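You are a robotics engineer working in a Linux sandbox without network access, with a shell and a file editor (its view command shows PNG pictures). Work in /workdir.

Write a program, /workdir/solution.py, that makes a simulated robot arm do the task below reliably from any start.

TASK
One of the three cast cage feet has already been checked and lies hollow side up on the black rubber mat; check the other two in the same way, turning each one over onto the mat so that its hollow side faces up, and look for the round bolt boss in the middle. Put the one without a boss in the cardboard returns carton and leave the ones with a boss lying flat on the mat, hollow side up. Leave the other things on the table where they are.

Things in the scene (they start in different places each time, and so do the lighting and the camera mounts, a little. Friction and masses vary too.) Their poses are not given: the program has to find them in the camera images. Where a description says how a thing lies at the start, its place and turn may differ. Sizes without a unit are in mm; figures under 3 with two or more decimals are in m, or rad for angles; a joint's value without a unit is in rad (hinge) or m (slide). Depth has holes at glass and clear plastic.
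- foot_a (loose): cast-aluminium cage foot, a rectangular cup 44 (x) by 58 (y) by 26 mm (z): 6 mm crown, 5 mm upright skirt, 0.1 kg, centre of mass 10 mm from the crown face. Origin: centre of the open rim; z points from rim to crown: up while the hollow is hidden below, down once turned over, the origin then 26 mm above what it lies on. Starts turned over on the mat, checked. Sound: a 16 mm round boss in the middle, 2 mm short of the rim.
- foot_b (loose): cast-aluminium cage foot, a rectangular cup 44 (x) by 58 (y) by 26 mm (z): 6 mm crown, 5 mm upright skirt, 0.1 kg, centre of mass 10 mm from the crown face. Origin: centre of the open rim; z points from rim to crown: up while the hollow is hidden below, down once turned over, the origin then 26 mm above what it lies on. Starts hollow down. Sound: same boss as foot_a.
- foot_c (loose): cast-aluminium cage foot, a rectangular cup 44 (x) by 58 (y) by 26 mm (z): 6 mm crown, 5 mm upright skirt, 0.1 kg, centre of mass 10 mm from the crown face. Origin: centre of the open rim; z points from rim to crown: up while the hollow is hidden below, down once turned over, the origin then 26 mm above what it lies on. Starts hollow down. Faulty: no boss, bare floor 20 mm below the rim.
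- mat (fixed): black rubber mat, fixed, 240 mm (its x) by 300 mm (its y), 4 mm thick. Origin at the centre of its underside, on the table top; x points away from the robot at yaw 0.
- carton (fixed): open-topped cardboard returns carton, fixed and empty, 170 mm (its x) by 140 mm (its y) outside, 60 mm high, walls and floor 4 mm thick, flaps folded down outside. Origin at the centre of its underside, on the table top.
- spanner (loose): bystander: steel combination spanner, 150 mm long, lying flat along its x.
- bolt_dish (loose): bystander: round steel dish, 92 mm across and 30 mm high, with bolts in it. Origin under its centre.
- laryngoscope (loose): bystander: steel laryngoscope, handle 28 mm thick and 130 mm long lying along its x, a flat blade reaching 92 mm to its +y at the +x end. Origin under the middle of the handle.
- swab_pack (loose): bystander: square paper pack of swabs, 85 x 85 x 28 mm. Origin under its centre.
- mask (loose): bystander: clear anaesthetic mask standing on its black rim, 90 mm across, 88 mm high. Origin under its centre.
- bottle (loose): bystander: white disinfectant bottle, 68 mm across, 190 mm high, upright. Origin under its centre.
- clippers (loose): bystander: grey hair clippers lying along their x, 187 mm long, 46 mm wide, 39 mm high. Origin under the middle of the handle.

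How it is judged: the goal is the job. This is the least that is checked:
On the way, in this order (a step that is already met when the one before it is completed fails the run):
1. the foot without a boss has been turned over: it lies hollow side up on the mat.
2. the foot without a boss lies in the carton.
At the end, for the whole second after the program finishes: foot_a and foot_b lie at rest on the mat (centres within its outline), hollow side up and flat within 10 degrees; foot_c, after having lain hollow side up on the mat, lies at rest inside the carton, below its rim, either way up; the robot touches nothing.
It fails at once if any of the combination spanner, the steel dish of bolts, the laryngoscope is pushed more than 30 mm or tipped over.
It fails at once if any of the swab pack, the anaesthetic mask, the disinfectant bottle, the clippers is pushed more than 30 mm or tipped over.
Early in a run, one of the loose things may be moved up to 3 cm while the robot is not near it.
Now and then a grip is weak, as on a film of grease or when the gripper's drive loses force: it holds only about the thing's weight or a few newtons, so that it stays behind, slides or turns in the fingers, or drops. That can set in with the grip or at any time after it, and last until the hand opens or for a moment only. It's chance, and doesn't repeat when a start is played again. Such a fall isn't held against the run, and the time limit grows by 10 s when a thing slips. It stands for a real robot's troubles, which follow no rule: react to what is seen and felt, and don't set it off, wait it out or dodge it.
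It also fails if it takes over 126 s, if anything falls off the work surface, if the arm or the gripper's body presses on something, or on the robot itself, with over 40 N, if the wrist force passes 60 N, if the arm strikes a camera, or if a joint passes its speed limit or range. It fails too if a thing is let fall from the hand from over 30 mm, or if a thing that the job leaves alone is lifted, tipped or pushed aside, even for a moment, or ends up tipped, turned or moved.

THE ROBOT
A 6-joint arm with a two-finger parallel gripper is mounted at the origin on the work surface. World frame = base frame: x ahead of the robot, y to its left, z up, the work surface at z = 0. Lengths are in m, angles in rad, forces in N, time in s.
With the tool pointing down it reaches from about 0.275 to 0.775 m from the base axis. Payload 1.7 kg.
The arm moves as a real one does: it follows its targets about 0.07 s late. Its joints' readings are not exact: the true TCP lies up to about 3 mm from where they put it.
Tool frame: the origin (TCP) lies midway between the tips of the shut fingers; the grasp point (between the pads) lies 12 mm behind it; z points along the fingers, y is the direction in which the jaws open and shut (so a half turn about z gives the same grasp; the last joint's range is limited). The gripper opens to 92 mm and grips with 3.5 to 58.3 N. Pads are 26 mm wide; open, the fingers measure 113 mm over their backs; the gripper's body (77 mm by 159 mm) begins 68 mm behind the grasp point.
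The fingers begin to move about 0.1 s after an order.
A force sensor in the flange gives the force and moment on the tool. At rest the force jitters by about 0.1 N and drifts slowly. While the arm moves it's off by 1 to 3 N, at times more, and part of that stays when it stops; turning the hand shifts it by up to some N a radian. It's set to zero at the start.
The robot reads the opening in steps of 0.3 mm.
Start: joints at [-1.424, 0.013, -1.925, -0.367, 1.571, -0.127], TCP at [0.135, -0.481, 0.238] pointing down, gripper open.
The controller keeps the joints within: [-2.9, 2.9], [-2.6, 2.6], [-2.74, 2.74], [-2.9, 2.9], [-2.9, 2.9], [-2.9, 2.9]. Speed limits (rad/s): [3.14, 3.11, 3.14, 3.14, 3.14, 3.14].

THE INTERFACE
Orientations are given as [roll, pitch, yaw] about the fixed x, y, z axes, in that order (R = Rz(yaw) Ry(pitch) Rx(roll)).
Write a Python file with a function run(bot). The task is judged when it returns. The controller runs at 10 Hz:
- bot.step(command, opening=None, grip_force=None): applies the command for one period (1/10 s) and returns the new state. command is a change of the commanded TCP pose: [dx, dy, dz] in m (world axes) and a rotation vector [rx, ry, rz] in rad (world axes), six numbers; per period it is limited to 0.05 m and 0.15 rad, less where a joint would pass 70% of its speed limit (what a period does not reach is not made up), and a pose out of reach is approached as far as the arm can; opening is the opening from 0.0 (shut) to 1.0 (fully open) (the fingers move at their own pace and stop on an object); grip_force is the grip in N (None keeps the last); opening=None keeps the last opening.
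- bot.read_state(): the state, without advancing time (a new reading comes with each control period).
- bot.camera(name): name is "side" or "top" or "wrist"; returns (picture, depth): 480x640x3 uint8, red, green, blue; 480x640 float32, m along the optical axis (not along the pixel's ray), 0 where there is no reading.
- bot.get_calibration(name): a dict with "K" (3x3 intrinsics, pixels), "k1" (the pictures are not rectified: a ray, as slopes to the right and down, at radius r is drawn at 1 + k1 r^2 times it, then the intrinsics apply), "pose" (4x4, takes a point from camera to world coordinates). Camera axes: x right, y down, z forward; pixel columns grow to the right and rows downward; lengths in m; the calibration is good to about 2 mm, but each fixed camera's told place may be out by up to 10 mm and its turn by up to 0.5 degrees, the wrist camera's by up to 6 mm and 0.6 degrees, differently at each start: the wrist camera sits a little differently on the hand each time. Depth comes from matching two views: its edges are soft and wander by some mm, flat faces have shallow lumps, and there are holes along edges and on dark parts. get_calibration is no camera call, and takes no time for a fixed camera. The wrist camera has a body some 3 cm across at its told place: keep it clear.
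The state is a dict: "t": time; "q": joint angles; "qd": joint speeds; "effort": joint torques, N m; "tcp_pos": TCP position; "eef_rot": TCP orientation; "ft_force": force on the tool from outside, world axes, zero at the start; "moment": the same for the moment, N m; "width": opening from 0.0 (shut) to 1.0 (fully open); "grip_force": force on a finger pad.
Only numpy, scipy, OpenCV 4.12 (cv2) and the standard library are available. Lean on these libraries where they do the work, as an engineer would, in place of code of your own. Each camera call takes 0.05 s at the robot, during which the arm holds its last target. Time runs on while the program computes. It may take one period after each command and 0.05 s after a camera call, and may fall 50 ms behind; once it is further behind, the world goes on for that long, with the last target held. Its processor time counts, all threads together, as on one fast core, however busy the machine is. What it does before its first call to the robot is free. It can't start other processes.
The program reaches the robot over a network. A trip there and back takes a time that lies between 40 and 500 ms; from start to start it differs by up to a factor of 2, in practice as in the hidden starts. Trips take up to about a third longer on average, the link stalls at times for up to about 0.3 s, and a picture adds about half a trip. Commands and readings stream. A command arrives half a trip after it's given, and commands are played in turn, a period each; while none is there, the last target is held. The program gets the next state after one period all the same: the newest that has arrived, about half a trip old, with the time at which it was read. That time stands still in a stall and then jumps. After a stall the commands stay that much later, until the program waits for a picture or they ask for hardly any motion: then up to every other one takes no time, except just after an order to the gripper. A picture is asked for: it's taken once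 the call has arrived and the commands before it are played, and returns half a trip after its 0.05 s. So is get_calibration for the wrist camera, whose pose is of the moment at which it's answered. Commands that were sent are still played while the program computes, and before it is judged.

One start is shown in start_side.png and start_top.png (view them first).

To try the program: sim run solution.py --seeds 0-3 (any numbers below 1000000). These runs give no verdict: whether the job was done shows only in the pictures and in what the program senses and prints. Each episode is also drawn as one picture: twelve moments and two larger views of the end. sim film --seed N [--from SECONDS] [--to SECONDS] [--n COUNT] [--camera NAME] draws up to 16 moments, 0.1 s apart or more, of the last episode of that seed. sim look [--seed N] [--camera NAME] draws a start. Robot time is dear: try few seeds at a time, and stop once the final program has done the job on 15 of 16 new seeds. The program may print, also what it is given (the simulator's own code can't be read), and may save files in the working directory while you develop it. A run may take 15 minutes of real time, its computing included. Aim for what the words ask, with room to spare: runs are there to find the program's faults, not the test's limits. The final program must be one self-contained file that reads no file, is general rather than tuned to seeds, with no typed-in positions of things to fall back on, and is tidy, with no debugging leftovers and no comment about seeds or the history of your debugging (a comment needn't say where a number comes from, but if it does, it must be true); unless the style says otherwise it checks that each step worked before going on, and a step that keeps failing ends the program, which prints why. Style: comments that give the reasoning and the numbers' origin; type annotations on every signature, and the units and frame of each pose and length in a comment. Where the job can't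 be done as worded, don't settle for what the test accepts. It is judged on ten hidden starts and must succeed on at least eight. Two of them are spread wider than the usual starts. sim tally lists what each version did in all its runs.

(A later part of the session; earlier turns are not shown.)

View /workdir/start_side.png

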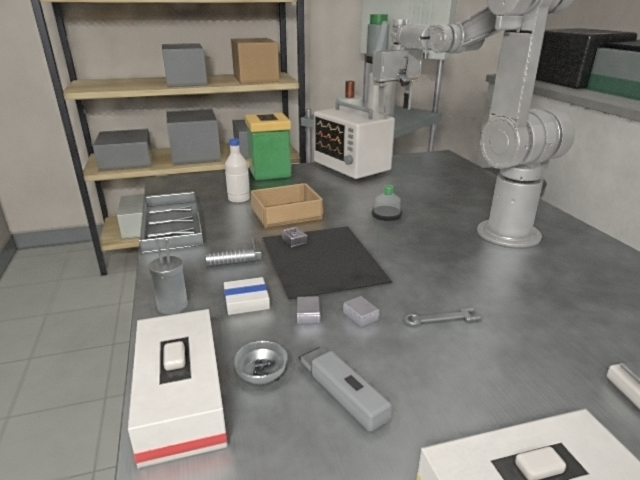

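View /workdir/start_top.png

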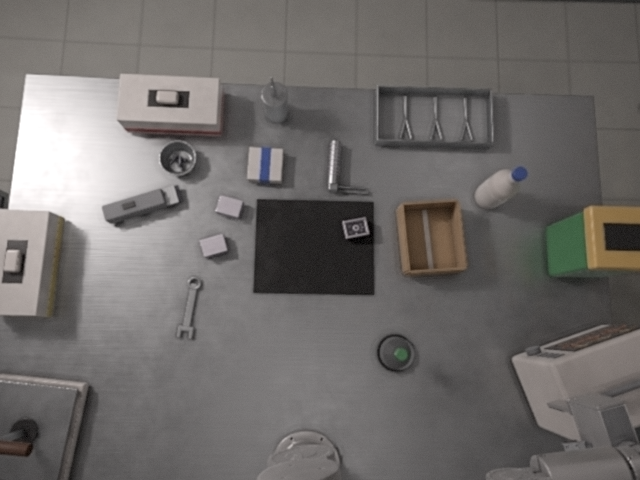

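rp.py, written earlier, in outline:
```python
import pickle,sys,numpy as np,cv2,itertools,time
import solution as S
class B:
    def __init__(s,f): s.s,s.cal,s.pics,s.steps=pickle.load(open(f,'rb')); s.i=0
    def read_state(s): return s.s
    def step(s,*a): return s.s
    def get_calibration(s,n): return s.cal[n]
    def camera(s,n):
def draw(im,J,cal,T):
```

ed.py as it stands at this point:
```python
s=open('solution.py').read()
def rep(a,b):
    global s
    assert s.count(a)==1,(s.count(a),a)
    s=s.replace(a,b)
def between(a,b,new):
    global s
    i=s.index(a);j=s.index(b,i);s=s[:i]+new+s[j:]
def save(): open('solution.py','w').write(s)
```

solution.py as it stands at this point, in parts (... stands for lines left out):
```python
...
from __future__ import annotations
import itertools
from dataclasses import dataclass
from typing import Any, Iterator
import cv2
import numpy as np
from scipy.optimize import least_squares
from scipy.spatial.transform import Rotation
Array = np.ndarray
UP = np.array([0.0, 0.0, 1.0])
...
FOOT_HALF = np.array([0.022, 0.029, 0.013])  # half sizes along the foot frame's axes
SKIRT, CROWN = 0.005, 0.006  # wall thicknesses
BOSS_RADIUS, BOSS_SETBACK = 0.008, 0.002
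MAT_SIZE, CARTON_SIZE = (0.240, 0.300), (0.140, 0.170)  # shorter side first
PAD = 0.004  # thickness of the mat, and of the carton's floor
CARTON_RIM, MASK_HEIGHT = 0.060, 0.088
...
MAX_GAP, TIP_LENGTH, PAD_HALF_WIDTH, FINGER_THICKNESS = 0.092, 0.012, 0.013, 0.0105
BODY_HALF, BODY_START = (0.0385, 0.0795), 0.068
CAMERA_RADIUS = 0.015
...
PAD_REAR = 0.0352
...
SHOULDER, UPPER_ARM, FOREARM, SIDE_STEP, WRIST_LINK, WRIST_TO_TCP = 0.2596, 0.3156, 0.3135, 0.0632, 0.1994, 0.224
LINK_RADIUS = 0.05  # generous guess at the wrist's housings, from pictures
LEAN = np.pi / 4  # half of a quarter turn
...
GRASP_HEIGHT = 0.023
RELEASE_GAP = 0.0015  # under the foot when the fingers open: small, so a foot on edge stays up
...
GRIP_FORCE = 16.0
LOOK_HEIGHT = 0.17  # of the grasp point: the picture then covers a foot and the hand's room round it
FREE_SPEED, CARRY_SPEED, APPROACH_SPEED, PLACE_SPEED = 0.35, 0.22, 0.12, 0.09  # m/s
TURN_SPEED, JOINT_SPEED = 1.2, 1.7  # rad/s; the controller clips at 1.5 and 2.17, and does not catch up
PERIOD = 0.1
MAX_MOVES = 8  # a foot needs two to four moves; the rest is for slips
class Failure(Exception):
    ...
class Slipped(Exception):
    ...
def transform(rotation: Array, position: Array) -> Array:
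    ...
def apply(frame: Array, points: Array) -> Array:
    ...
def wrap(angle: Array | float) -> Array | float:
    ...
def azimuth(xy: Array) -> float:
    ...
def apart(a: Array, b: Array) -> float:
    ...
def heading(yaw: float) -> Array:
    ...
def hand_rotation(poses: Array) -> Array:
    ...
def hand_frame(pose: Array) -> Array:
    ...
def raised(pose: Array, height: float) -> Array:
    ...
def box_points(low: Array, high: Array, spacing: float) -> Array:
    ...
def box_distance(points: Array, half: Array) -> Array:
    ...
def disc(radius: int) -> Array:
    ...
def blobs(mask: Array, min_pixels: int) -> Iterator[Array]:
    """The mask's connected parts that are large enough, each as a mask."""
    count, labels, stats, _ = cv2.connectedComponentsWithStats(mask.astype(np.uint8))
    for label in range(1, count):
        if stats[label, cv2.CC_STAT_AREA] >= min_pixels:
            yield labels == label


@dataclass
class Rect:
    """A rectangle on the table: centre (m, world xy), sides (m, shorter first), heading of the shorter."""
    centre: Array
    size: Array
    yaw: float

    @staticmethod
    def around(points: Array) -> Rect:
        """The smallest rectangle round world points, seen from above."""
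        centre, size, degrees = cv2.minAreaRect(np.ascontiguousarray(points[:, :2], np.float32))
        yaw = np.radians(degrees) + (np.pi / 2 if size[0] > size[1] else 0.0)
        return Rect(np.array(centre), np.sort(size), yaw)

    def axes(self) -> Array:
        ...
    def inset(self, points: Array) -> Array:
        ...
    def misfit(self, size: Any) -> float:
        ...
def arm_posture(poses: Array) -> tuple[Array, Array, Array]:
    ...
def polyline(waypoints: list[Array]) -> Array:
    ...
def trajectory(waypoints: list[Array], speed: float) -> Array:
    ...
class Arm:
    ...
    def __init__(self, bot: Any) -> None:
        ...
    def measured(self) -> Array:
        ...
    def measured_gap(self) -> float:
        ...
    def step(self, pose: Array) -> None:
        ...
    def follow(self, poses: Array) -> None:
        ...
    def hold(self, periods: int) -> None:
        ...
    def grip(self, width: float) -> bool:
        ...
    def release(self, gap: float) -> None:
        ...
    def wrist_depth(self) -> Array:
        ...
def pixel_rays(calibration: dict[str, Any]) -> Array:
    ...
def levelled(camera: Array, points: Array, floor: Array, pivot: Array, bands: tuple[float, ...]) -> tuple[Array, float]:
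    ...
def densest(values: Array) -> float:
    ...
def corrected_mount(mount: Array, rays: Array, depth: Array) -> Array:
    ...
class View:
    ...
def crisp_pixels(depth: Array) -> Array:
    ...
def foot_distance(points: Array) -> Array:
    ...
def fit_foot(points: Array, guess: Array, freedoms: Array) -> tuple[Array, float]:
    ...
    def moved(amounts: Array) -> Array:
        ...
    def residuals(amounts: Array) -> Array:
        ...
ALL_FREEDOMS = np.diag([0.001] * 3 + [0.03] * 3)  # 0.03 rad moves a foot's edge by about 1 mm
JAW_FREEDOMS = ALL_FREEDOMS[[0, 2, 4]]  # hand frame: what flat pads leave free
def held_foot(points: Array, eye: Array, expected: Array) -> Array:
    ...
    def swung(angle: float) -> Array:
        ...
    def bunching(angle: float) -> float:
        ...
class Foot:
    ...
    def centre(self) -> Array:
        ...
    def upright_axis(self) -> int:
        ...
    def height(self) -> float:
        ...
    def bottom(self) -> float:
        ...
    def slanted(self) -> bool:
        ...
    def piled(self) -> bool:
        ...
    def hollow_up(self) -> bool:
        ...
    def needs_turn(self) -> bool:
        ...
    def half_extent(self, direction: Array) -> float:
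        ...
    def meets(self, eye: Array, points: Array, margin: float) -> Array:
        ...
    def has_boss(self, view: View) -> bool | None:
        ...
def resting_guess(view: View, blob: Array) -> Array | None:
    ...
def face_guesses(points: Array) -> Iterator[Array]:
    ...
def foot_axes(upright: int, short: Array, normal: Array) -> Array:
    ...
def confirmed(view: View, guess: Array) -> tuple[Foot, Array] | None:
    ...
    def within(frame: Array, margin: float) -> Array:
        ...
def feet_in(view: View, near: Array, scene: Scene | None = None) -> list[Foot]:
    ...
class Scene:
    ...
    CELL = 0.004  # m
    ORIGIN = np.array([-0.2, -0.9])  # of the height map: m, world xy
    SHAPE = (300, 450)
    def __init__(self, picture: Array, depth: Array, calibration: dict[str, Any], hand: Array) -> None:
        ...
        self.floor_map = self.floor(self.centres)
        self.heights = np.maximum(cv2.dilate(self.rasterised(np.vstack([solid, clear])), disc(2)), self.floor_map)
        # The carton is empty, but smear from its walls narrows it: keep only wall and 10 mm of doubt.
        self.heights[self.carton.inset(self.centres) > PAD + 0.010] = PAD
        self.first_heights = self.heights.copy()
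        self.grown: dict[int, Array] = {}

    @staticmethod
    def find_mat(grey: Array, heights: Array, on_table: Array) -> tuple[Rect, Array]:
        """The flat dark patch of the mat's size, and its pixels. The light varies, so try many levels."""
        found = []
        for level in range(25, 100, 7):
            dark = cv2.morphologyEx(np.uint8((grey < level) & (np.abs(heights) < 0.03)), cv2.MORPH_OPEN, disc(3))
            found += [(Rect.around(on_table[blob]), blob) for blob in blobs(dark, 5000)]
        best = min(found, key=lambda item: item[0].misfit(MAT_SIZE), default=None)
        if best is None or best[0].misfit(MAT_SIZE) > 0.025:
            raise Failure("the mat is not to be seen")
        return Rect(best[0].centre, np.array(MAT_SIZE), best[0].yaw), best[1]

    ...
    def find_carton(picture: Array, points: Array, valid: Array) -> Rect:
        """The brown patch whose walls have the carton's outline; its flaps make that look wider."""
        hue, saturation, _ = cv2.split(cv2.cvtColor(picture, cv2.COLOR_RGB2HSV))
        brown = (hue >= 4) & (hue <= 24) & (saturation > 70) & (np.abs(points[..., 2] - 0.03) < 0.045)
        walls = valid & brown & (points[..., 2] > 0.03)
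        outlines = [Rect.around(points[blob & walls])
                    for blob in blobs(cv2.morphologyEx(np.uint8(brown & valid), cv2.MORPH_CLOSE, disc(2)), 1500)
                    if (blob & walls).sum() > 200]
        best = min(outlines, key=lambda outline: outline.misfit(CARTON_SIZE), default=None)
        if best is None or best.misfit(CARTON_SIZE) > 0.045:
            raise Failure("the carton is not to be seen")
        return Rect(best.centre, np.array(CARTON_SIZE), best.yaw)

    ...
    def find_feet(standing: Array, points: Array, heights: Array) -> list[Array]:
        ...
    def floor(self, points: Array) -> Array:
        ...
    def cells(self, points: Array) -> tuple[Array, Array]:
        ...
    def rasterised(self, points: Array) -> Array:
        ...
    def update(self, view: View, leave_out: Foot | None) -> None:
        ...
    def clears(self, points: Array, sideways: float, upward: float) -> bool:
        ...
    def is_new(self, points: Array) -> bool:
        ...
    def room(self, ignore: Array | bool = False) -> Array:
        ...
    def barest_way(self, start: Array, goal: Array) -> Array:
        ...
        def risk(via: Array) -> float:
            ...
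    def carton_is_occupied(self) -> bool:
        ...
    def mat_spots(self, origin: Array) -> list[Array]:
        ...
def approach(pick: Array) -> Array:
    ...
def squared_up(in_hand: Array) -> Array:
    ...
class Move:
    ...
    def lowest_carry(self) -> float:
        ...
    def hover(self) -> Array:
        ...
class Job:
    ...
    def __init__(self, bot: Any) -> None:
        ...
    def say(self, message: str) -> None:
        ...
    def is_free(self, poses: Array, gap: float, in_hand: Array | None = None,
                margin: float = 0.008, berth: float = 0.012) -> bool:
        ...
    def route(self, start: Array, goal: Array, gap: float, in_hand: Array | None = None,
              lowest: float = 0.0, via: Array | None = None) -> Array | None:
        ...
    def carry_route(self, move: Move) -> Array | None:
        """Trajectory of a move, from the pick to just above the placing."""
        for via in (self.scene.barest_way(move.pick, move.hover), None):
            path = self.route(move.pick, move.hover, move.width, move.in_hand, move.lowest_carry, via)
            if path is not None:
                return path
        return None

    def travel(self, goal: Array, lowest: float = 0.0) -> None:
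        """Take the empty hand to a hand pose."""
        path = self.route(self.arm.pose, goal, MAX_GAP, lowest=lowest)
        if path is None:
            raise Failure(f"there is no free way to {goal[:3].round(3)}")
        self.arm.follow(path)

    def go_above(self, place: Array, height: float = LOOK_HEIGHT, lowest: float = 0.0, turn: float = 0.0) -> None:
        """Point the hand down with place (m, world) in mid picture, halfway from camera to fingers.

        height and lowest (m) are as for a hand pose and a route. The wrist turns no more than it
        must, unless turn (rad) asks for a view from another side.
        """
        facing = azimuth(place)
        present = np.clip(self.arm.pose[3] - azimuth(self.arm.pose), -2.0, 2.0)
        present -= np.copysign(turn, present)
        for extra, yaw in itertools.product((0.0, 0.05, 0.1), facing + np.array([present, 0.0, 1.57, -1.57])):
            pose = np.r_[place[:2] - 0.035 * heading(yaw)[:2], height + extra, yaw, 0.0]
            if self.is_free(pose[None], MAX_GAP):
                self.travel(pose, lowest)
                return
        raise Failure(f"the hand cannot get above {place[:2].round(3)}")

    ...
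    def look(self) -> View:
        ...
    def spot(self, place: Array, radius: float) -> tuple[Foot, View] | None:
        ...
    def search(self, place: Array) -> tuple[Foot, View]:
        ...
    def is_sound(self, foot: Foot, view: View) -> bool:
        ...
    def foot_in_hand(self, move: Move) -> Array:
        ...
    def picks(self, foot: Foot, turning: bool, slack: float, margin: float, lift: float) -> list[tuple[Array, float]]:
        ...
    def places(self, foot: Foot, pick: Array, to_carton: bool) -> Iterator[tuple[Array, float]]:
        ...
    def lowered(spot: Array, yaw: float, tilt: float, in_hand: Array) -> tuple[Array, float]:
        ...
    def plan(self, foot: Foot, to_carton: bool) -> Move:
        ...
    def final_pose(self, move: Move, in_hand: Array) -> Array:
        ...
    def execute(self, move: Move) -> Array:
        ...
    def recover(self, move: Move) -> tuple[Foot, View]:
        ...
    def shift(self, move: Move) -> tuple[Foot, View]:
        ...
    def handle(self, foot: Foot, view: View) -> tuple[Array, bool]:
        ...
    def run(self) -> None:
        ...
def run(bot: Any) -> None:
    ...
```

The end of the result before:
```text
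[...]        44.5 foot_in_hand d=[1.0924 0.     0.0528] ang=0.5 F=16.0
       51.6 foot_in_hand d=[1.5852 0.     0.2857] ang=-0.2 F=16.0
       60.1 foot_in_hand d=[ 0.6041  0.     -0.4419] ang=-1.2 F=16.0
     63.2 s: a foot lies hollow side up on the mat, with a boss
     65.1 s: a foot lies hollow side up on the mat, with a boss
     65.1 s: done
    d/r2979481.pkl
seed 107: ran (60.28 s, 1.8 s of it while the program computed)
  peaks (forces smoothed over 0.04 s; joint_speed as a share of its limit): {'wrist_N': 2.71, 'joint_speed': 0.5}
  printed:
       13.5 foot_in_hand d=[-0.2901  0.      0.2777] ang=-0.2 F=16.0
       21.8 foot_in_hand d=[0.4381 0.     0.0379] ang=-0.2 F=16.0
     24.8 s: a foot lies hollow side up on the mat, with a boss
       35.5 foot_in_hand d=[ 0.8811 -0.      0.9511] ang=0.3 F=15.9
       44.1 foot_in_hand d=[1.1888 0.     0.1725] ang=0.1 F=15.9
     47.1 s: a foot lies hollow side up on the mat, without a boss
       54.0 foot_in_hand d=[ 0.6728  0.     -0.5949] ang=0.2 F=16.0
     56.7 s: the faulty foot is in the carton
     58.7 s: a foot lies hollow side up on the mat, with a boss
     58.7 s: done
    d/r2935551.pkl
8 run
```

```bash
cd /workdir; cat > t9.py <<'E'
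from rp import *
b=B('d/r3187471.pkl');n,im,d,*_=b.pics[0]
def fc(picture,points,valid):
    hue,sat,_=cv2.split(cv2.cvtColor(picture,cv2.COLOR_RGB2HSV))
    brown=(hue>=4)&(hue<=24)&(sat>70)&(np.abs(points[...,2]-.03)<.045)
    v=cv2.applyColorMap(np.uint8(np.clip((points[...,2]+.01)/.09,0,1)*255),cv2.COLORMAP_TURBO);v[~valid]=0
    m=np.dstack([np.uint8(brown&valid)*255,np.uint8(brown&valid&(points[...,2]>.03))*255,sat])
    cv2.imwrite('m.png',np.hstack([im[...,::-1],v,m]))
    for bl in S.blobs(cv2.morphologyEx(np.uint8(brown&valid),cv2.MORPH_CLOSE,S.disc(2)),500): print(bl.sum(),S.Rect.around(points[bl&valid&brown&(points[...,2]>.03)]))
    raise SystemExit
S.Scene.find_carton=staticmethod(fc);S.Job(b)
E
python3 t9.py
```

View /workdir/m.png

```text
1919 Rect(centre=array([ 0.6066, -0.4275]), size=array([0.0669, 0.1641]), yaw=np.float64(1.7506980848833884))
1225 Rect(centre=array([ 0.5949, -0.3238]), size=array([0.0384, 0.1638]), yaw=np.float64(1.5280320849587312))
```

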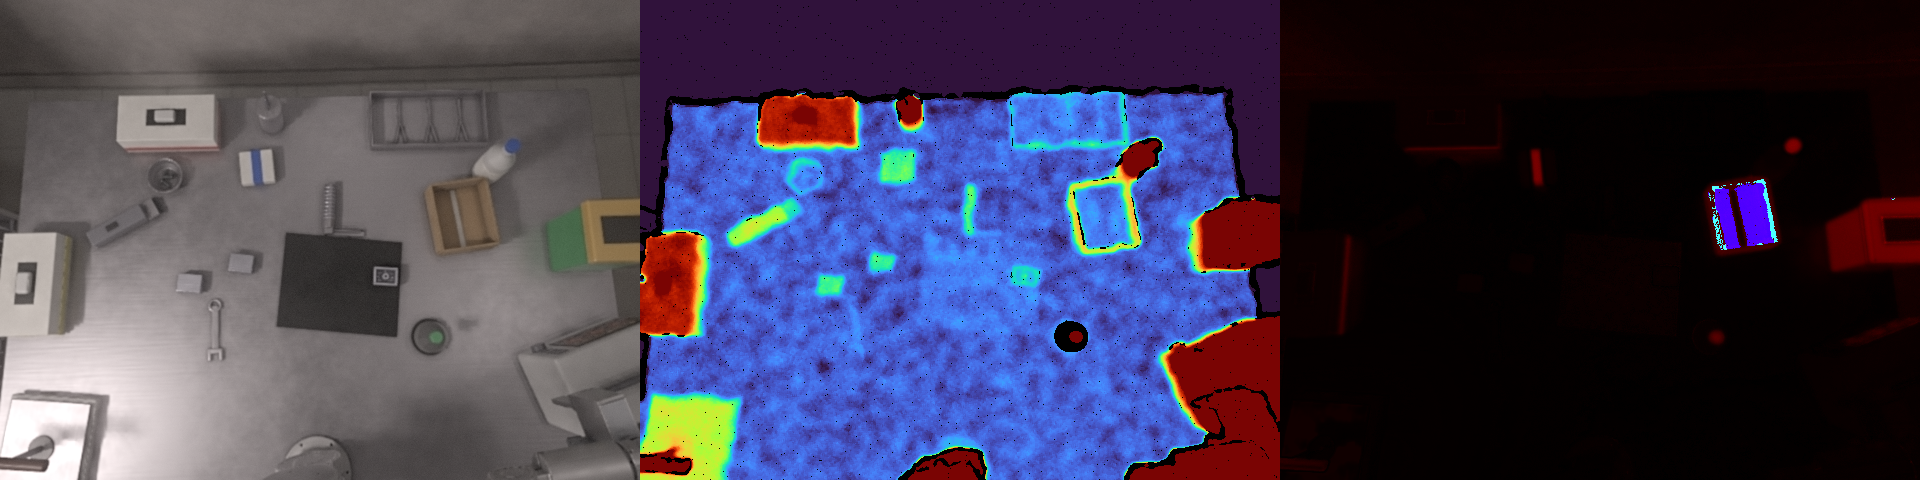

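```bash
cd /workdir; cp solution.py old.py; python3 - <<'E'
from ed import *
between('''        brown = (hue >= 4)''','''    @staticmethod
    def find_feet''','''        candidate = valid & (hue >= 3) & (hue <= 28) & (np.abs(points[..., 2] - 0.03) < 0.045)
        for least in (40, 25, 60, 80):  # how strong the colour is depends on the light
            brown = candidate & (saturation > least)
            walls = brown & (points[..., 2] > 0.03)
            # Closing joins the two halves across the grey tape on the carton's floor.
            patches = blobs(cv2.morphologyEx(np.uint8(brown), cv2.MORPH_CLOSE, disc(5)), 1500)
            outlines = [Rect.around(points[patch & walls]) for patch in patches if (patch & walls).sum() > 200]
            best = min(outlines, key=lambda outline: outline.misfit(CARTON_SIZE), default=None)
            if best is not None and best.misfit(CARTON_SIZE) < 0.045:
                return Rect(best.centre, np.array(CARTON_SIZE), best.yaw)
        raise Failure("the carton is not to be seen")

''')
rep("range(25, 100, 7)","range(18, 125, 7)")
rep('''            if self.is_free(pose[None], MAX_GAP):
                self.travel(pose, lowest)
                return
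''','''            path = self.route(self.arm.pose, pose, MAX_GAP, lowest=lowest)
            if path is not None and self.is_free(pose[None], MAX_GAP):
                self.arm.follow(path)
                return
''')
rep("def travel(self, goal: Array, lowest: float = 0.0)","def travel(self, goal: Array)")
rep("path = self.route(self.arm.pose, goal, MAX_GAP, lowest=lowest)","path = self.route(self.arm.pose, goal, MAX_GAP)")
save()
E
cat > t10.py <<'E'
from rp import *
import glob,old
M=S.Rect.misfit;log=[]
def mm(s,size):
    if size is S.CARTON_SIZE: log.append(s.size)
    return M(s,size)
S.Rect.misfit=mm
for f in sorted(glob.glob('d/r*.pkl')):
    b=B(f);n,im,d,*_=b.pics[0];c=b.cal['top'];h=np.array([.135,-.481,.25]);log.clear();t=time.time();sc=S.Scene(im,d,c,h);t=time.time()-t;sz=log[-1]
    try:o=old.Scene(im,d,c,h);e=(sc.carton.centre-o.carton.centre)*1e3
    except Exception:e=None
    g=im.mean(2,keepdims=True);r=[]
    for v in (g+(im-g)*.55,g+(im-g)*1.6,im*.5,im*.7+50,im*[1.15,1,.8],im*[.85,1,1.15]):
        try:s2=S.Scene(np.uint8(np.clip(v,0,255)),d,c,h);r.append('%d/%d'%(S.apart(s2.mat.centre,sc.mat.centre)*1e3,S.apart(s2.carton.centre,sc.carton.centre)*1e3))
        except S.Failure as x:r.append(str(x))
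    print(f,'%.2f'%t,sz,e,*r)
E
python3 t10.py; python3 t8.py
```

```text
d/r2851983.pkl 0.31 [0.1625 0.1813] [ 0.5417 -1.0074] 0/0 0/0 0/0 0/1 0/0 0/2
d/r2894076.pkl 0.25 [0.1574 0.182 ] [ 1.8601 -3.4485] 0/4 0/0 0/0 0/3 0/0 0/0
d/r2912840.pkl 0.41 [0.1554 0.1844] [2.1538 0.1329] 0/2 0/1 0/1 0/1 0/0 0/0
d/r2935551.pkl 0.35 [0.161  0.1797] [ 1.7946 -2.9566] 0/2 0/1 1/0 0/2 0/0 463/0
d/r2962648.pkl 0.36 [0.1659 0.1811] [ 2.1248 -2.7653] 0/1 0/0 0/0 0/2 0/0 0/0
d/r2979481.pkl 0.32 [0.1606 0.1847] [ 3.2049 -1.1274] 0/3 0/0 1/0 0/2 0/0 1/0
d/r2991959.pkl 0.36 [0.165 0.185] [ 1.0693 -2.6877] 0/2 0/0 1/0 0/3 0/0 0/0
d/r3014378.pkl 0.39 [0.16   0.1862] [ 1.1738 -4.6124] 0/4 0/0 1/0 0/3 0/0 0/0
d/r3026732.pkl 0.40 [0.1567 0.1869] [ 1.835  -0.3233] 0/1 0/0 0/0 0/1 0/0 0/0
d/r3043223.pkl 0.29 [0.162 0.185] [3.     0.0232] 0/0 0/0 0/0 0/2 0/0 0/0
d/r3043436.pkl 0.36 [0.1622 0.1836] [ 1.5165 -1.647 ] 0/2 0/0 0/0 0/2 0/0 1/0
d/r3043828.pkl 0.36 [0.1646 0.1869] [ 3.4266 -2.8805] 0/4 0/0 1/0 0/3 0/0 0/0
d/r3089649.pkl 0.24 [0.1596 0.1824] [ 1.298  -2.2767] 0/1 0/1 0/0 0/1 0/0 0/0
d/r3108570.pkl 0.25 [0.1605 0.1819] [ 3.0043 -2.9981] 0/5 0/2 0/0 0/3 0/0 0/0
d/r3118607.pkl 0.39 [0.165  0.1823] [ 2.1894 -0.865 ] 0/1 0/1 0/0 0/1 0/0 0/0
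d/r3169079.pkl 0.33 [0.1632 0.1841] [ 3.6548 -3.0585] 1/4 1/0 1/0 1/4 0/0 1/0
d/r3187471.pkl 0.38 [0.1613 0.1884] None 0/4 0/1 0/0 0/4 0/0 0/2
d/r3220524.pkl 0.40 [0.1639 0.1846] [ 3.7956 -3.3356] 0/5 0/0 0/0 0/4 0/0 0/0
d/r3233490.pkl 0.35 [0.1707 0.1824] [-1.2312 -0.7893] 1/1 1/0 1/0 0/2 1/0 1/0
d/r3239201.pkl 0.27 [0.1625 0.184 ] [ 2.1243 -5.1162] 0/5 0/0 0/0 0/3 0/0 0/0
d/r3257137.pkl 0.40 [0.1657 0.1819] [ 3.297  -0.0525] 0/3 0/0 1/0 0/2 0/0 0/0
d/r3268357.pkl 0.35 [0.1591 0.1855] [-1.609  -0.8603] 0/1 0/3 0/0 0/1 0/0 0/1
d/r3285945.pkl 0.28 [0.1611 0.1828] [1.2866 0.1037] 0/1 0/0 0/0 0/0 0/0 0/0
0 1.7040966837199334 0.07140707969665527
```

```bash
cd /workdir; python3 - <<'E'
from ed import *
rep('''            found += [(Rect.around(on_table[blob]), blob) for blob in blobs(dark, 5000)]
''','''            for blob in blobs(dark, 5000):
                sides = cv2.minAreaRect(cv2.findNonZero(np.uint8(blob)))[1]  # pixels
                if blob.sum() > 0.8 * sides[0] * sides[1]:  # a shadow does not fill its outline
                    found.append((Rect.around(on_table[blob]), blob))
''')
save()
E
python3 t10.py | cut -d']' -f3 | sort | uniq -c | awk '{$1="";print}' | tr ' ' '\n' | cut -d/ -f1 | sort | uniq -c; awk 'length>120{print NR}' solution.py; sed -n '/^def confirmed/,/^    def route/p' solution.py; sed -n '/^    def handle/,$p' solution.py
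```

```text
     21 
    102 0
     18 1
def confirmed(view: View, guess: Array) -> tuple[Foot, Array] | None:
    """The foot near a rough transform and the points on it (m, world), if the picture bears it out."""
    nearby = view.points[view.crisp]
    nearby = nearby[(np.abs(nearby - guess[:3, 3]) < 0.07).all(1)]
    around = nearby[nearby[:, 2] > max(Foot(guess).bottom, 0.0) + 0.003]  # without the floor

    def within(frame: Array, margin: float) -> Array:
        return box_distance(apply(np.linalg.inv(frame), around), FOOT_HALF) < margin

    if within(guess, 0.003).sum() < 100:
        return None
    # An outline leaves open which way the hollow faces: try both.
    frame, _ = min((fit_foot(around[within(guess, 0.003)], guess * flip, ALL_FREEDOMS)
                    for flip in ([1, 1, 1, 1], [-1, 1, -1, 1])), key=lambda fit: fit[1])
    foot, on_foot = Foot(frame), within(frame, 0.004)
    # Wherever the foot would be in sight it must be what is seen.
    sighted = nearby[foot.meets(view.eye, nearby, -0.002)]
    agreeing = np.abs(foot_distance(apply(np.linalg.inv(frame), sighted))) < 0.0018
    # Its top must be there (any flat patch fits the hollow's floor), and must end at its edges.
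    upward = frame[:3, foot.upright_axis] * np.sign(frame[2, foot.upright_axis])
    level_with_top = np.abs((around - foot.centre) @ upward - foot.height / 2) < 0.003
    top, beyond = level_with_top & on_foot, level_with_top & ~on_foot & within(frame, 0.012)
    if (agreeing.sum() < 0.8 * len(sighted) or top.sum() < 0.1 * on_foot.sum()
            or beyond.sum() > 0.3 * top.sum() or foot.bottom < -0.004):
        return None
    return foot, around[on_foot]


def feet_in(view: View, near: Array, scene: Scene | None = None) -> list[Foot]:
    """The feet in a picture, those nearest a world position (m) first.

    Given the scene, also those that touch, lean against or lie on something. They are known by one
    face only, so they must either lie flat on the table as at the start, or be where nothing stood then.
    """
    feet: list[Foot] = []
    # 18 mm is above the spanner and a hollow's floor, and below any foot's top.
    tall = cv2.morphologyEx(np.uint8(view.valid & (view.points[..., 2] > 0.018)), cv2.MORPH_CLOSE, disc(2))
    for blob in blobs(tall, 400):
        guess = None if (blob & view.fringe).any() else resting_guess(view, blob)
        if guess is not None and (found := confirmed(view, guess)):
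            feet.append(found[0])
    if scene is not None:
        smooth = cv2.GaussianBlur(view.points, (0, 0), 1.0)
        normals = np.cross(np.gradient(smooth, axis=0), np.gradient(smooth, axis=1))
        facing_up = np.abs(normals[..., 2]) > 0.7 * np.linalg.norm(normals, axis=-1)
        for face in blobs(cv2.erode(np.uint8(view.crisp & facing_up & (view.points[..., 2] > 0.003)), disc(1)), 400):
            if (face & view.fringe).any():
                continue
            fits = [confirmed(view, guess) for guess in face_guesses(view.points[face])]
            foot, points = max(filter(None, fits), key=lambda fit: len(fit[1]), default=(None, None))
            if foot and all(np.linalg.norm(foot.centre - known.centre) > 0.02 for known in feet):
                if (foot.frame[2, 2] > 0.99 and abs(foot.bottom) < 0.002) or scene.is_new(points):
                    feet.append(foot)
    return sorted(feet, key=lambda foot: apart(foot.centre, near))


class Scene:
    """The table: mat, carton, rough places of the feet, and a height map for collision checks."""
    CELL = 0.004  # m
    ORIGIN = np.array([-0.2, -0.9])  # of the height map: m, world xy
    SHAPE = (300, 450)

    def __init__(self, picture: Array, depth: Array, calibration: dict[str, Any], hand: Array) -> None:
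        """Read the top camera's picture, taken with the hand at the given position (m, world)."""
        rays, valid = pixel_rays(calibration), depth > 0
        local = rays * cv2.medianBlur(depth, 3)[..., None]
        told = calibration["pose"]
        camera, _ = levelled(told, apply(told, local[valid][::7]), np.zeros(1), told[:3, 3],
                             (0.03, 0.015, 0.008, 0.006))
        points = apply(camera, local)
        valid &= local[..., 2] > 0
        directions = rays @ camera[:3, :3].T
        on_table = camera[:3, 3] - directions * camera[2, 3] / directions[..., 2:]  # each ray at z = 0
        weight = cv2.GaussianBlur(np.float64(valid), (0, 0), 1.2)
        heights = cv2.GaussianBlur(points[..., 2] * valid, (0, 0), 1.2) / np.maximum(weight, 1e-6)

        grey = cv2.cvtColor(picture, cv2.COLOR_RGB2GRAY)
        self.mat, dark = self.find_mat(grey, heights, on_table)
        light = np.median(picture[valid & (np.abs(heights) < 0.01)], axis=0)  # the steel table is grey
        balanced = np.uint8(np.clip(picture * (light.min() / light), 0, 255))
        self.carton = self.find_carton(balanced, points, valid)
        # The lumps in this camera's depth have a spread of 3 mm, so things begin at 13 mm.
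        standing = valid & (heights > 0.013 + PAD * dark)
        self.foot_places = self.find_feet(standing, points, heights)

        along = np.clip(points[..., :2] @ hand[:2] / (hand[:2] @ hand[:2]), 0, 1)
        from_arm = np.linalg.norm(points[..., :2] - along[..., None] * hand[:2], axis=-1)
        arm = ((from_arm < 0.15) & (points[..., 2] > hand[2] - 0.02)) | (np.linalg.norm(points[..., :2], axis=-1) < 0.2)
        standing &= cv2.dilate(np.uint8(arm & valid), disc(6)) == 0
        # Clear plastic leaves a wide hole in the depth: take it to be as tall as the mask.
        holes = cv2.morphologyEx(np.uint8(~valid), cv2.MORPH_OPEN, disc(4)) > 0
        clear = on_table[holes & (self.mat.inset(on_table) < 0) & (self.carton.inset(on_table) < 0)]
        clear[:, 2] = MASK_HEIGHT
        # Thin rims read low from so far off, and the camera's told place may be 10 mm out.
        solid = points[standing]
        solid[:, 2] = np.maximum(solid[:, 2] + 0.003, 0.03)
        self.centres = self.ORIGIN + (np.stack(np.indices(self.SHAPE), -1) + 0.5) * self.CELL
        self.floor_map = self.floor(self.centres)
        self.heights = np.maximum(cv2.dilate(self.rasterised(np.vstack([solid, clear])), disc(2)), self.floor_map)
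        # The carton is empty, but smear from its walls narrows it: keep only wall and 10 mm of doubt.
        self.heights[self.carton.inset(self.centres) > PAD + 0.010] = PAD
        self.first_heights = self.heights.copy()
        self.grown: dict[int, Array] = {}

    @staticmethod
    def find_mat(grey: Array, heights: Array, on_table: Array) -> tuple[Rect, Array]:
        """The flat dark patch of the mat's size, and its pixels. The light varies, so try many levels."""
        found = []
        for level in range(18, 125, 7):
            dark = cv2.morphologyEx(np.uint8((grey < level) & (np.abs(heights) < 0.03)), cv2.MORPH_OPEN, disc(3))
            for blob in blobs(dark, 5000):
                sides = cv2.minAreaRect(cv2.findNonZero(np.uint8(blob)))[1]  # pixels
                if blob.sum() > 0.8 * sides[0] * sides[1]:  # a shadow does not fill its outline
                    found.append((Rect.around(on_table[blob]), blob))
        best = min(found, key=lambda item: item[0].misfit(MAT_SIZE), default=None)
        if best is None or best[0].misfit(MAT_SIZE) > 0.025:
            raise Failure("the mat is not to be seen")
        return Rect(best[0].centre, np.array(MAT_SIZE), best[0].yaw), best[1]

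    @staticmethod
    def find_carton(picture: Array, points: Array, valid: Array) -> Rect:
        """The brown patch whose walls have the carton's outline; its flaps make that look wider."""
        hue, saturation, _ = cv2.split(cv2.cvtColor(picture, cv2.COLOR_RGB2HSV))
        candidate = valid & (hue >= 3) & (hue <= 28) & (np.abs(points[..., 2] - 0.03) < 0.045)
        for least in (40, 25, 60, 80):  # how strong the colour is depends on the light
            brown = candidate & (saturation > least)
            walls = brown & (points[..., 2] > 0.03)
            # Closing joins the two halves across the grey tape on the carton's floor.
            patches = blobs(cv2.morphologyEx(np.uint8(brown), cv2.MORPH_CLOSE, disc(5)), 1500)
            outlines = [Rect.around(points[patch & walls]) for patch in patches if (patch & walls).sum() > 200]
            best = min(outlines, key=lambda outline: outline.misfit(CARTON_SIZE), default=None)
            if best is not None and best.misfit(CARTON_SIZE) < 0.045:
                return Rect(best.centre, np.array(CARTON_SIZE), best.yaw)
        raise Failure("the carton is not to be seen")

    @staticmethod
    def find_feet(standing: Array, points: Array, heights: Array) -> list[Array]:
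        """Places (m, world xy) of all that is low and in reach, most like a foot first; the wrist camera decides."""
        found = []
        for blob in blobs(standing, 100):
            outline, top = Rect.around(points[blob]), np.percentile(heights[blob], 80)
            if top < 0.045 and 0.25 < np.linalg.norm(outline.centre) < 0.8:
                found.append((outline.misfit(2 * FOOT_HALF[:2]) + 2 * abs(top - 2 * FOOT_HALF[2]), outline.centre))
        return [place for _, place in sorted(found, key=lambda item: item[0])]

    def floor(self, points: Array) -> Array:
        """Height, in m, of the bare support under world points."""
        return PAD * ((self.mat.inset(points) > 0) | (self.carton.inset(points) > 0))

    def cells(self, points: Array) -> tuple[Array, Array]:
        """Height map indices of world points."""
        index = np.clip(((points[..., :2] - self.ORIGIN) / self.CELL).astype(int), 0, np.array(self.SHAPE) - 1)
        return index[..., 0], index[..., 1]

    def rasterised(self, points: Array) -> Array:
        """Greatest height, in m, of the world points in each cell; -1 where there are none."""
        result = np.full(self.SHAPE, -1.0)
        np.maximum.at(result, self.cells(points), points[:, 2])
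        return result

    def update(self, view: View, leave_out: Foot | None) -> None:
        """Overwrite the height map with what a wrist picture shows, less the foot about to be picked."""
        points = view.points[::2, ::2][view.valid[::2, ::2]]
        points = points[np.linalg.norm(points - view.eye, axis=1) < 0.55]
        if leave_out is not None:
            # Rays through the foot (and the 4 mm of smear round it) are carried on to the floor.
            through = leave_out.meets(view.eye, points, 0.004)
            behind = view.eye + (points[through] - view.eye) * view.eye[2] / (view.eye[2] - points[through, 2:])
            vacated = np.vstack([behind, points[through]])
            vacated[:, 2] = self.floor(vacated)
            points = np.vstack([points[~through], vacated])
        fresh = self.rasterised(points)
        seen = fresh > -0.5
        # The mat's outline is known to about 12 mm.
        bare = np.where(self.mat.inset(self.centres) > -0.012, PAD, self.floor_map)
        # Heights within 2.5 mm of the floor are noise, and so are specks of a few cells.
        _, labels, stats, _ = cv2.connectedComponentsWithStats(np.uint8(fresh > bare + 0.0025))
        real = (labels > 0) & (stats[labels, cv2.CC_STAT_AREA] > 5)
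        fresh = np.where(real, fresh, np.where(fresh < 0.0025, 0.0, bare))
        self.heights[seen] = fresh[seen]
        self.grown.clear()

    def clears(self, points: Array, sideways: float, upward: float) -> bool:
        """Whether all world points keep these margins, in m, from everything in the height map."""
        radius = round(sideways / self.CELL)
        if radius not in self.grown:
            self.grown[radius] = cv2.dilate(np.float32(self.heights), disc(radius))
        return bool((points[..., 2] - upward > self.grown[radius][self.cells(points)]).all())

    def is_new(self, points: Array) -> bool:
        """Whether a good part of these world points stand clear above what was there at the start."""
        return bool((points[:, 2] > self.first_heights[self.cells(points)] + 0.005).mean() > 0.25)

    def room(self, ignore: Array | bool = False) -> Array:
        """Each cell's distance, in m, from the nearest thing that stands in a cell not to be ignored."""
        return cv2.distanceTransform(np.uint8((self.heights < PAD + 0.0015) | ignore), cv2.DIST_L2, 5) * self.CELL

    def barest_way(self, start: Array, goal: Array) -> Array:
        """The hand pose to carry a foot by, between two others, so that it would fall on bare ground."""
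        # A foot reaches 3 cm from its track, and may tumble as far again. A knocked foot on the mat
        # can be put right and another thing cannot, so those count three times.
        danger = sum(weight * np.clip((0.06 - room) / 0.03, 0, 1)
                     for weight, room in ((1, self.room()), (2, self.room(self.floor_map > 0))))
        across = np.r_[heading(azimuth(goal - start) + np.pi / 2), 0, 0]

        def risk(via: Array) -> float:
            track = polyline([pose * [1, 1, 0, 0, 0] for pose in (start, via, goal)])
            track = track[self.carton.inset(track) < -0.06]  # the carton's wall has to be crossed anyway
            # Each 5 cm more of way costs as much as 1 cm over a foot.
            return danger[self.cells(track)].sum() + 20 * (apart(start, via) + apart(via, goal))

        offsets = np.array([0, 0.25, -0.25, 0.5, -0.5, 0.75, -0.75, 1, -1]) * min(0.15, 0.5 * apart(start, goal))
        return min((start + share * (goal - start) + offset * across
                    for offset in offsets for share in (0.5, 0.3, 0.7)), key=risk)

    def carton_is_occupied(self) -> bool:
        """Whether the height map has something in the carton, half a foot's smallest face or more across."""
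        filled = (self.carton.inset(self.centres) > 0.018) & (self.heights > PAD + 0.012)
        return bool(filled.sum() * self.CELL ** 2 > 2 * FOOT_HALF[0] * FOOT_HALF[2])

    def mat_spots(self, origin: Array) -> list[Array]:
        """Places (m, world xy) to set a foot down on the mat, best first, for one coming from origin."""
        room, places = self.room()[::5, ::5], self.centres[::5, ::5]
        inset = self.mat.inset(places)
        # Room to topple comes first; then a short way, and not too near the limit of reach.
        score = (np.minimum(room, 0.085) + np.minimum(inset, 0.07) - 0.1 * np.linalg.norm(places - origin[:2], axis=-1)
                 - 0.3 * np.maximum(np.linalg.norm(places, axis=-1) - 0.6, 0))
        usable = (inset > 0.05) & (room > 0.045)
        return list(places[usable][np.argsort(-score[usable])])


# ----------------------------------------------------------------------------------------- the job

def approach(pick: Array) -> Array:
    """Hand pose before a pick. Set back when leaning, so that the camera sees a standing foot's face."""
    return raised(pick, 0.07) + np.r_[0.05 * np.sin(pick[4]) * heading(pick[3]), 0, 0]


def squared_up(in_hand: Array) -> Array:
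    """A transform from foot to hand frame as it will be once the pads lie flat on the foot."""
    jaw_axis = in_hand[:3, np.argmax(np.abs(in_hand[1, :3]))]
    turn = Rotation.align_vectors([0, np.sign(jaw_axis[1]), 0], jaw_axis)[0].as_matrix()
    return transform(turn @ in_hand[:3, :3], in_hand[:3, 3])


@dataclass
class Move:
    """One pick and place."""
    pick: Array  # hand pose
    place: Array  # hand pose
    in_hand: Array  # transform from the foot frame to the hand frame
    width: float  # of the foot between the pads, m
    gap: float  # between the open pads, m
    to_carton: bool

    @property
    def lowest_carry(self) -> float:
        """Height (m, world) of the grasp point at which shut fingers pass over the foot, should it fall."""
        tallest = max(Foot(hand_frame(pose) @ self.in_hand).height for pose in (self.pick, self.place))
        return PAD + tallest + GRASP_HEIGHT

    @property
    def hover(self) -> Array:
        """Hand pose before the placing, with the fingertips about level with the placed foot's top.

        A stop takes up to half a second to arrive. From here a foot that slips stays between the
        pads, and one that fell earlier is not yet under the fingers.
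        """
        return raised(self.place, Foot(hand_frame(self.place) @ self.in_hand).height - 0.008)


class Job:
    """Looks, plans and moves until each foot is where it belongs."""

    def __init__(self, bot: Any) -> None:
        self.arm = Arm(bot)
        picture, depth = bot.camera("top")
        self.scene = Scene(picture, depth, bot.get_calibration("top"), self.arm.pose[:3])
        calibration = bot.get_calibration("wrist")
        self.rays = pixel_rays(calibration)
        told = np.linalg.inv(self.arm.measured()) @ calibration["pose"]
        self.mount = corrected_mount(told, self.rays, bot.camera("wrist")[1])  # camera to hand frame
        # Sample points of the gripper's body and the camera: m, hand frame.
        self.body = np.vstack([
            box_points(np.r_[-np.array(BODY_HALF), -BODY_START - 0.09], np.r_[BODY_HALF, -BODY_START], 0.016),
            box_points(told[:3, 3] - CAMERA_RADIUS - 0.005, told[:3, 3] + CAMERA_RADIUS + 0.005, 0.016)])
        self.others: list[Array] = []  # places (m, world xy) of the feet not being handled
        self.height_errors = [0.0]  # m, one from each picture of the table
        self.slips = 0

    def say(self, message: str) -> None:
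        """Report progress."""
        print(f"{self.arm.state['t']:5.1f} s: {message}")

    # -- moving

    def is_free(self, poses: Array, gap: float, in_hand: Array | None = None,
                margin: float = 0.008, berth: float = 0.012) -> bool:
        """Whether the arm can take these hand poses, touching nothing.

        gap is the fingers' opening, margin their sideways clearance and berth that of all else, in m.
        in_hand is the transform from a held foot to the hand frame.
        """
        _, links, usable = arm_posture(poses)
        if not usable.all():
            return False
        finger = box_points(np.array([-PAD_HALF_WIDTH, gap / 2, -BODY_START]),
                            np.array([PAD_HALF_WIDTH, gap / 2 + FINGER_THICKNESS, TIP_LENGTH]), 0.007)
        parts = [(np.vstack([finger, finger * [1, -1, 1]]), margin, 0.003), (self.body, berth, 0.008)]
        if in_hand is not None:
            parts.append((apply(in_hand, box_points(-FOOT_HALF, FOOT_HALF, 0.012)), berth, 0.006))
        to_world = hand_rotation(poses).transpose(0, 2, 1)
        return (self.scene.clears(links, LINK_RADIUS + berth, LINK_RADIUS)
                and all(self.scene.clears(points @ to_world + poses[:, None, :3], sideways, upward)
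                        for points, sideways, upward in parts))

    def route(self, start: Array, goal: Array, gap: float, in_hand: Array | None = None,
    def handle(self, foot: Foot, view: View) -> tuple[Array, bool]:
        """Turn a foot over onto the mat and check it; if faulty, take it on to the carton.

        Returns where it ends up (m, world xy), and whether it is sound.
        """
        faulty, moves, lined_up = False, 0, False
        while True:
            # A foot that is set down must be wholly on the mat; one found there is left alone.
            on_mat = self.scene.mat.inset(foot.centre) > (0.03 if moves else 0.0)
            if not faulty and foot.hollow_up and on_mat and not foot.piled:
                faulty = not self.is_sound(foot, view)
                if not faulty:
                    break
            fits = foot.height + PAD < CARTON_RIM  # on end it would reach above the rim
            if faulty and fits and self.scene.carton.inset(foot.centre) > 0 and foot.centre[2] < CARTON_RIM / 2:
                self.say("the faulty foot is in the carton")
                break
            if moves == MAX_MOVES:
                raise Failure(f"a foot is still not in its place after {moves} moves")
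            self.scene.update(view, foot)
            move = self.plan(foot, faulty and fits and not foot.slanted)
            away = np.abs(approach(move.pick) - self.arm.pose)
            if away[:3].max() > 0.02 or away[3:].max() > 0.2:
                self.arm.gap = move.gap
                self.travel(approach(move.pick))
                if not lined_up:  # look again from close by: the foot may have been moved meanwhile
                    lined_up = True
                    foot, view = self.spot(foot.centre, 0.05) or self.search(foot.centre)
                    continue
            try:
                foot, view = self.shift(move)
            except Failure:
                # Against the carton's wall a foot has no outline of its own to be known by.
                if not (move.to_carton and self.scene.carton_is_occupied()):
                    raise
                self.say("the faulty foot is in the carton, against its wall")
                return self.scene.carton.centre, False
            moves, lined_up = moves + 1, False
        self.scene.update(view, None)
        return foot.centre[:2], not faulty

    def run(self) -> None:
        """Visit the likely places until all three feet have been seen to lie as they should."""
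        mat = self.scene.mat
        on_mat = [place for place in self.scene.foot_places if mat.inset(place) > 0]
        elsewhere = [place for place in self.scene.foot_places if mat.inset(place) <= 0]
        # The foot nearer the mat goes first, so that neither is carried over the other.
        waiting = sorted(elsewhere[:2], key=lambda place: -mat.inset(place)) + on_mat + elsewhere[2:]
        sound: list[Array] = []  # m, world xy, like the places that wait
        returned: list[Array] = []
        lowest = self.arm.pose[2] + 0.09  # the arm hid its own surroundings from the top camera
        while waiting and (left := 3 - len(sound) - len(returned)):
            place = waiting.pop(0)
            self.others = sound + returned + waiting[:left - 1]
            self.arm.gap = MAX_GAP
            self.go_above(place, lowest=lowest)
            lowest = 0.0
            if (seen := self.spot(place, 0.15)) is None:
                self.go_above(place, LOOK_HEIGHT + 0.04, turn=1.2)
                if (seen := self.spot(place, 0.15)) is None:
                    continue
            foot, view = seen
            for neighbour in feet_in(view, place):  # feet that the top camera ran together with something
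                if all(apart(neighbour.centre, known) > 0.04 for known in self.others + [foot.centre]):
                    waiting.insert(0, neighbour.centre[:2])
                    self.others.append(neighbour.centre[:2])
            slips = self.slips
            place, is_sound = self.handle(foot, view)
            if self.slips > slips:  # a falling foot may have struck a finished one: see those again
                waiting, sound = sound + waiting, []
            (sound if is_sound else returned).append(place)
        if (len(sound), len(returned)) != (2, 1):
            raise Failure(f"expected two sound feet and one faulty, but found {len(sound)} and {len(returned)}")
        self.say("done")


def run(bot: Any) -> None:
    """Do the job, or print why it cannot be done."""
    try:
        Job(bot).run()
    except Failure as reason:
        print(f"Stopped: {reason}")
```

```bash
cd /workdir; python3 - <<'E'
from ed import *
rep('''        standing = valid & (heights > 0.013 + PAD * dark)
''','''        standing = valid & (heights > 0.013 + PAD * dark)
        # A hollow-up foot reads barely higher than that, but it shows bright against the mat.
        standing |= valid & ~dark & (self.mat.inset(on_table) > 0.01) & (heights > 0.008)
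''')
rep('''        along = np.clip(points''','''        # The arm itself is no obstacle: leave out its base and what is high over the line to the hand.
        along = np.clip(points''')
save()
E
cat > t11.py <<'E'
from rp import *
import glob
for f in sorted(glob.glob('d/r*.pkl')):
    b=B(f);n,im,d,*_=b.pics[0];sc=S.Scene(im,d,b.cal['top'],np.array([.135,-.481,.25]))
    print(sum(sc.mat.inset(p)>0 for p in sc.foot_places),((sc.heights>.02)&(sc.mat.inset(sc.centres)>.012)).sum(),end=' | ')
E
python3 t11.py; echo; sim run solution.py --seeds 200-207
```

```text
1 311 | 1 320 | 1 320 | 1 290 | 1 336 | 1 268 | 1 298 | 1 306 | 1 280 | 1 288 | 1 328 | 1 370 | 1 328 | 1 310 | 1 335 | 1 260 | 1 275 | 1 316 | 1 314 | 1 319 | 1 406 | 1 309 | 1 326 | 
seed 200: ran (66.73 s, 1.7 s of it while the program computed)
  peaks (forces smoothed over 0.04 s; joint_speed as a share of its limit): {'wrist_N': 3.58, 'joint_speed': 0.41}
  printed:
     24.1 s: a foot lies hollow side up on the mat, without a boss
     33.5 s: the faulty foot is in the carton
     51.1 s: the fingers closed on nothing; looking for the foot
     63.3 s: a foot lies hollow side up on the mat, with a boss
     65.2 s: a foot lies hollow side up on the mat, with a boss
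     65.2 s: done
seed 201: ran (58.54 s, 1.62 s of it while the program computed)
  peaks (forces smoothed over 0.04 s; joint_speed as a share of its limit): {'wrist_N': 7.69, 'joint_speed': 0.51}
  printed:
     24.0 s: a foot lies hollow side up on the mat, with a boss
     45.4 s: a foot lies hollow side up on the mat, without a boss
     54.5 s: the faulty foot is in the carton
     56.9 s: a foot lies hollow side up on the mat, with a boss
     56.9 s: done
seed 202: ran (67.48 s, 1.71 s of it while the program computed)
  peaks (forces smoothed over 0.04 s; joint_speed as a share of its limit): {'wrist_N': 2.07, 'joint_speed': 0.42}
  printed:
     25.3 s: a foot lies hollow side up on the mat, with a boss
     55.1 s: a foot lies hollow side up on the mat, without a boss
     63.8 s: the faulty foot is in the carton
     66.0 s: a foot lies hollow side up on the mat, with a boss
     66.0 s: done
seed 203: ran (63.88 s, 1.59 s of it while the program computed)
  peaks (forces smoothed over 0.04 s; joint_speed as a share of its limit): {'wrist_N': 3.21, 'joint_speed': 0.47}
  printed:
     25.5 s: a foot lies hollow side up on the mat, with a boss
     50.4 s: a foot lies hollow side up on the mat, without a boss
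     60.4 s: the faulty foot is in the carton
     62.4 s: a foot lies hollow side up on the mat, with a boss
     62.4 s: done
seed 204: ran (79.83 s, 2.23 s of it while the program computed)
  peaks (forces smoothed over 0.04 s; joint_speed as a share of its limit): {'wrist_N': 2.63, 'joint_speed': 0.45}
  printed:
     25.5 s: a foot lies hollow side up on the mat, with a boss
     42.2 s: the fingers closed on nothing; looking for the foot
     64.2 s: a foot lies hollow side up on the mat, without a boss
     73.7 s: the faulty foot is in the carton
     76.2 s: a foot lies hollow side up on the mat, with a boss
     78.2 s: a foot lies hollow side up on the mat, with a boss
     78.2 s: done
seed 205: ran (59.45 s, 1.72 s of it while the program computed)
  peaks (forces smoothed over 0.04 s; joint_speed as a share of its limit): {'wrist_N': 4.28, 'joint_speed': 0.44}
  printed:
     24.9 s: a foot lies hollow side up on the mat, with a boss
     46.4 s: a foot lies hollow side up on the mat, without a boss
     55.8 s: the faulty foot is in the carton
     57.9 s: a foot lies hollow side up on the mat, with a boss
     57.9 s: done
seed 206: ran (69.49 s, 1.68 s of it while the program computed)
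  peaks (forces smoothed over 0.04 s; joint_speed as a share of its limit): {'wrist_N': 1.97, 'joint_speed': 0.47}
  printed:
     30.9 s: a foot lies hollow side up on the mat, without a boss
     43.4 s: the faulty foot is in the carton
     66.1 s: a foot lies hollow side up on the mat, with a boss
     68.0 s: a foot lies hollow side up on the mat, with a boss
     68.0 s: done
seed 207: ran (73.37 s, 1.81 s of it while the program computed)
  peaks (forces smoothed over 0.04 s; joint_speed as a share of its limit): {'wrist_N': 2.77, 'joint_speed': 0.39}
  printed:
     30.9 s: a foot lies hollow side up on the mat, without a boss
     40.0 s: the faulty foot is in the carton
     70.0 s: a foot lies hollow side up on the mat, with a boss
     71.8 s: a foot lies hollow side up on the mat, with a boss
     71.8 s: done
seed 200 drawn, picture: /workdir/pics/film_64_200.png
seed 201 drawn, picture: /workdir/pics/film_64_201.png
seed 202 drawn, picture: /workdir/pics/film_64_202.png
seed 203 drawn, picture: /workdir/pics/film_64_203.png
seed 204 drawn, picture: /workdir/pics/film_64_204.png
seed 205 drawn, picture: /workdir/pics/film_64_205.png
seed 206 drawn, picture: /workdir/pics/film_64_206.png
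seed 207 drawn, picture: /workdir/pics/film_64_207.png
8 run
```

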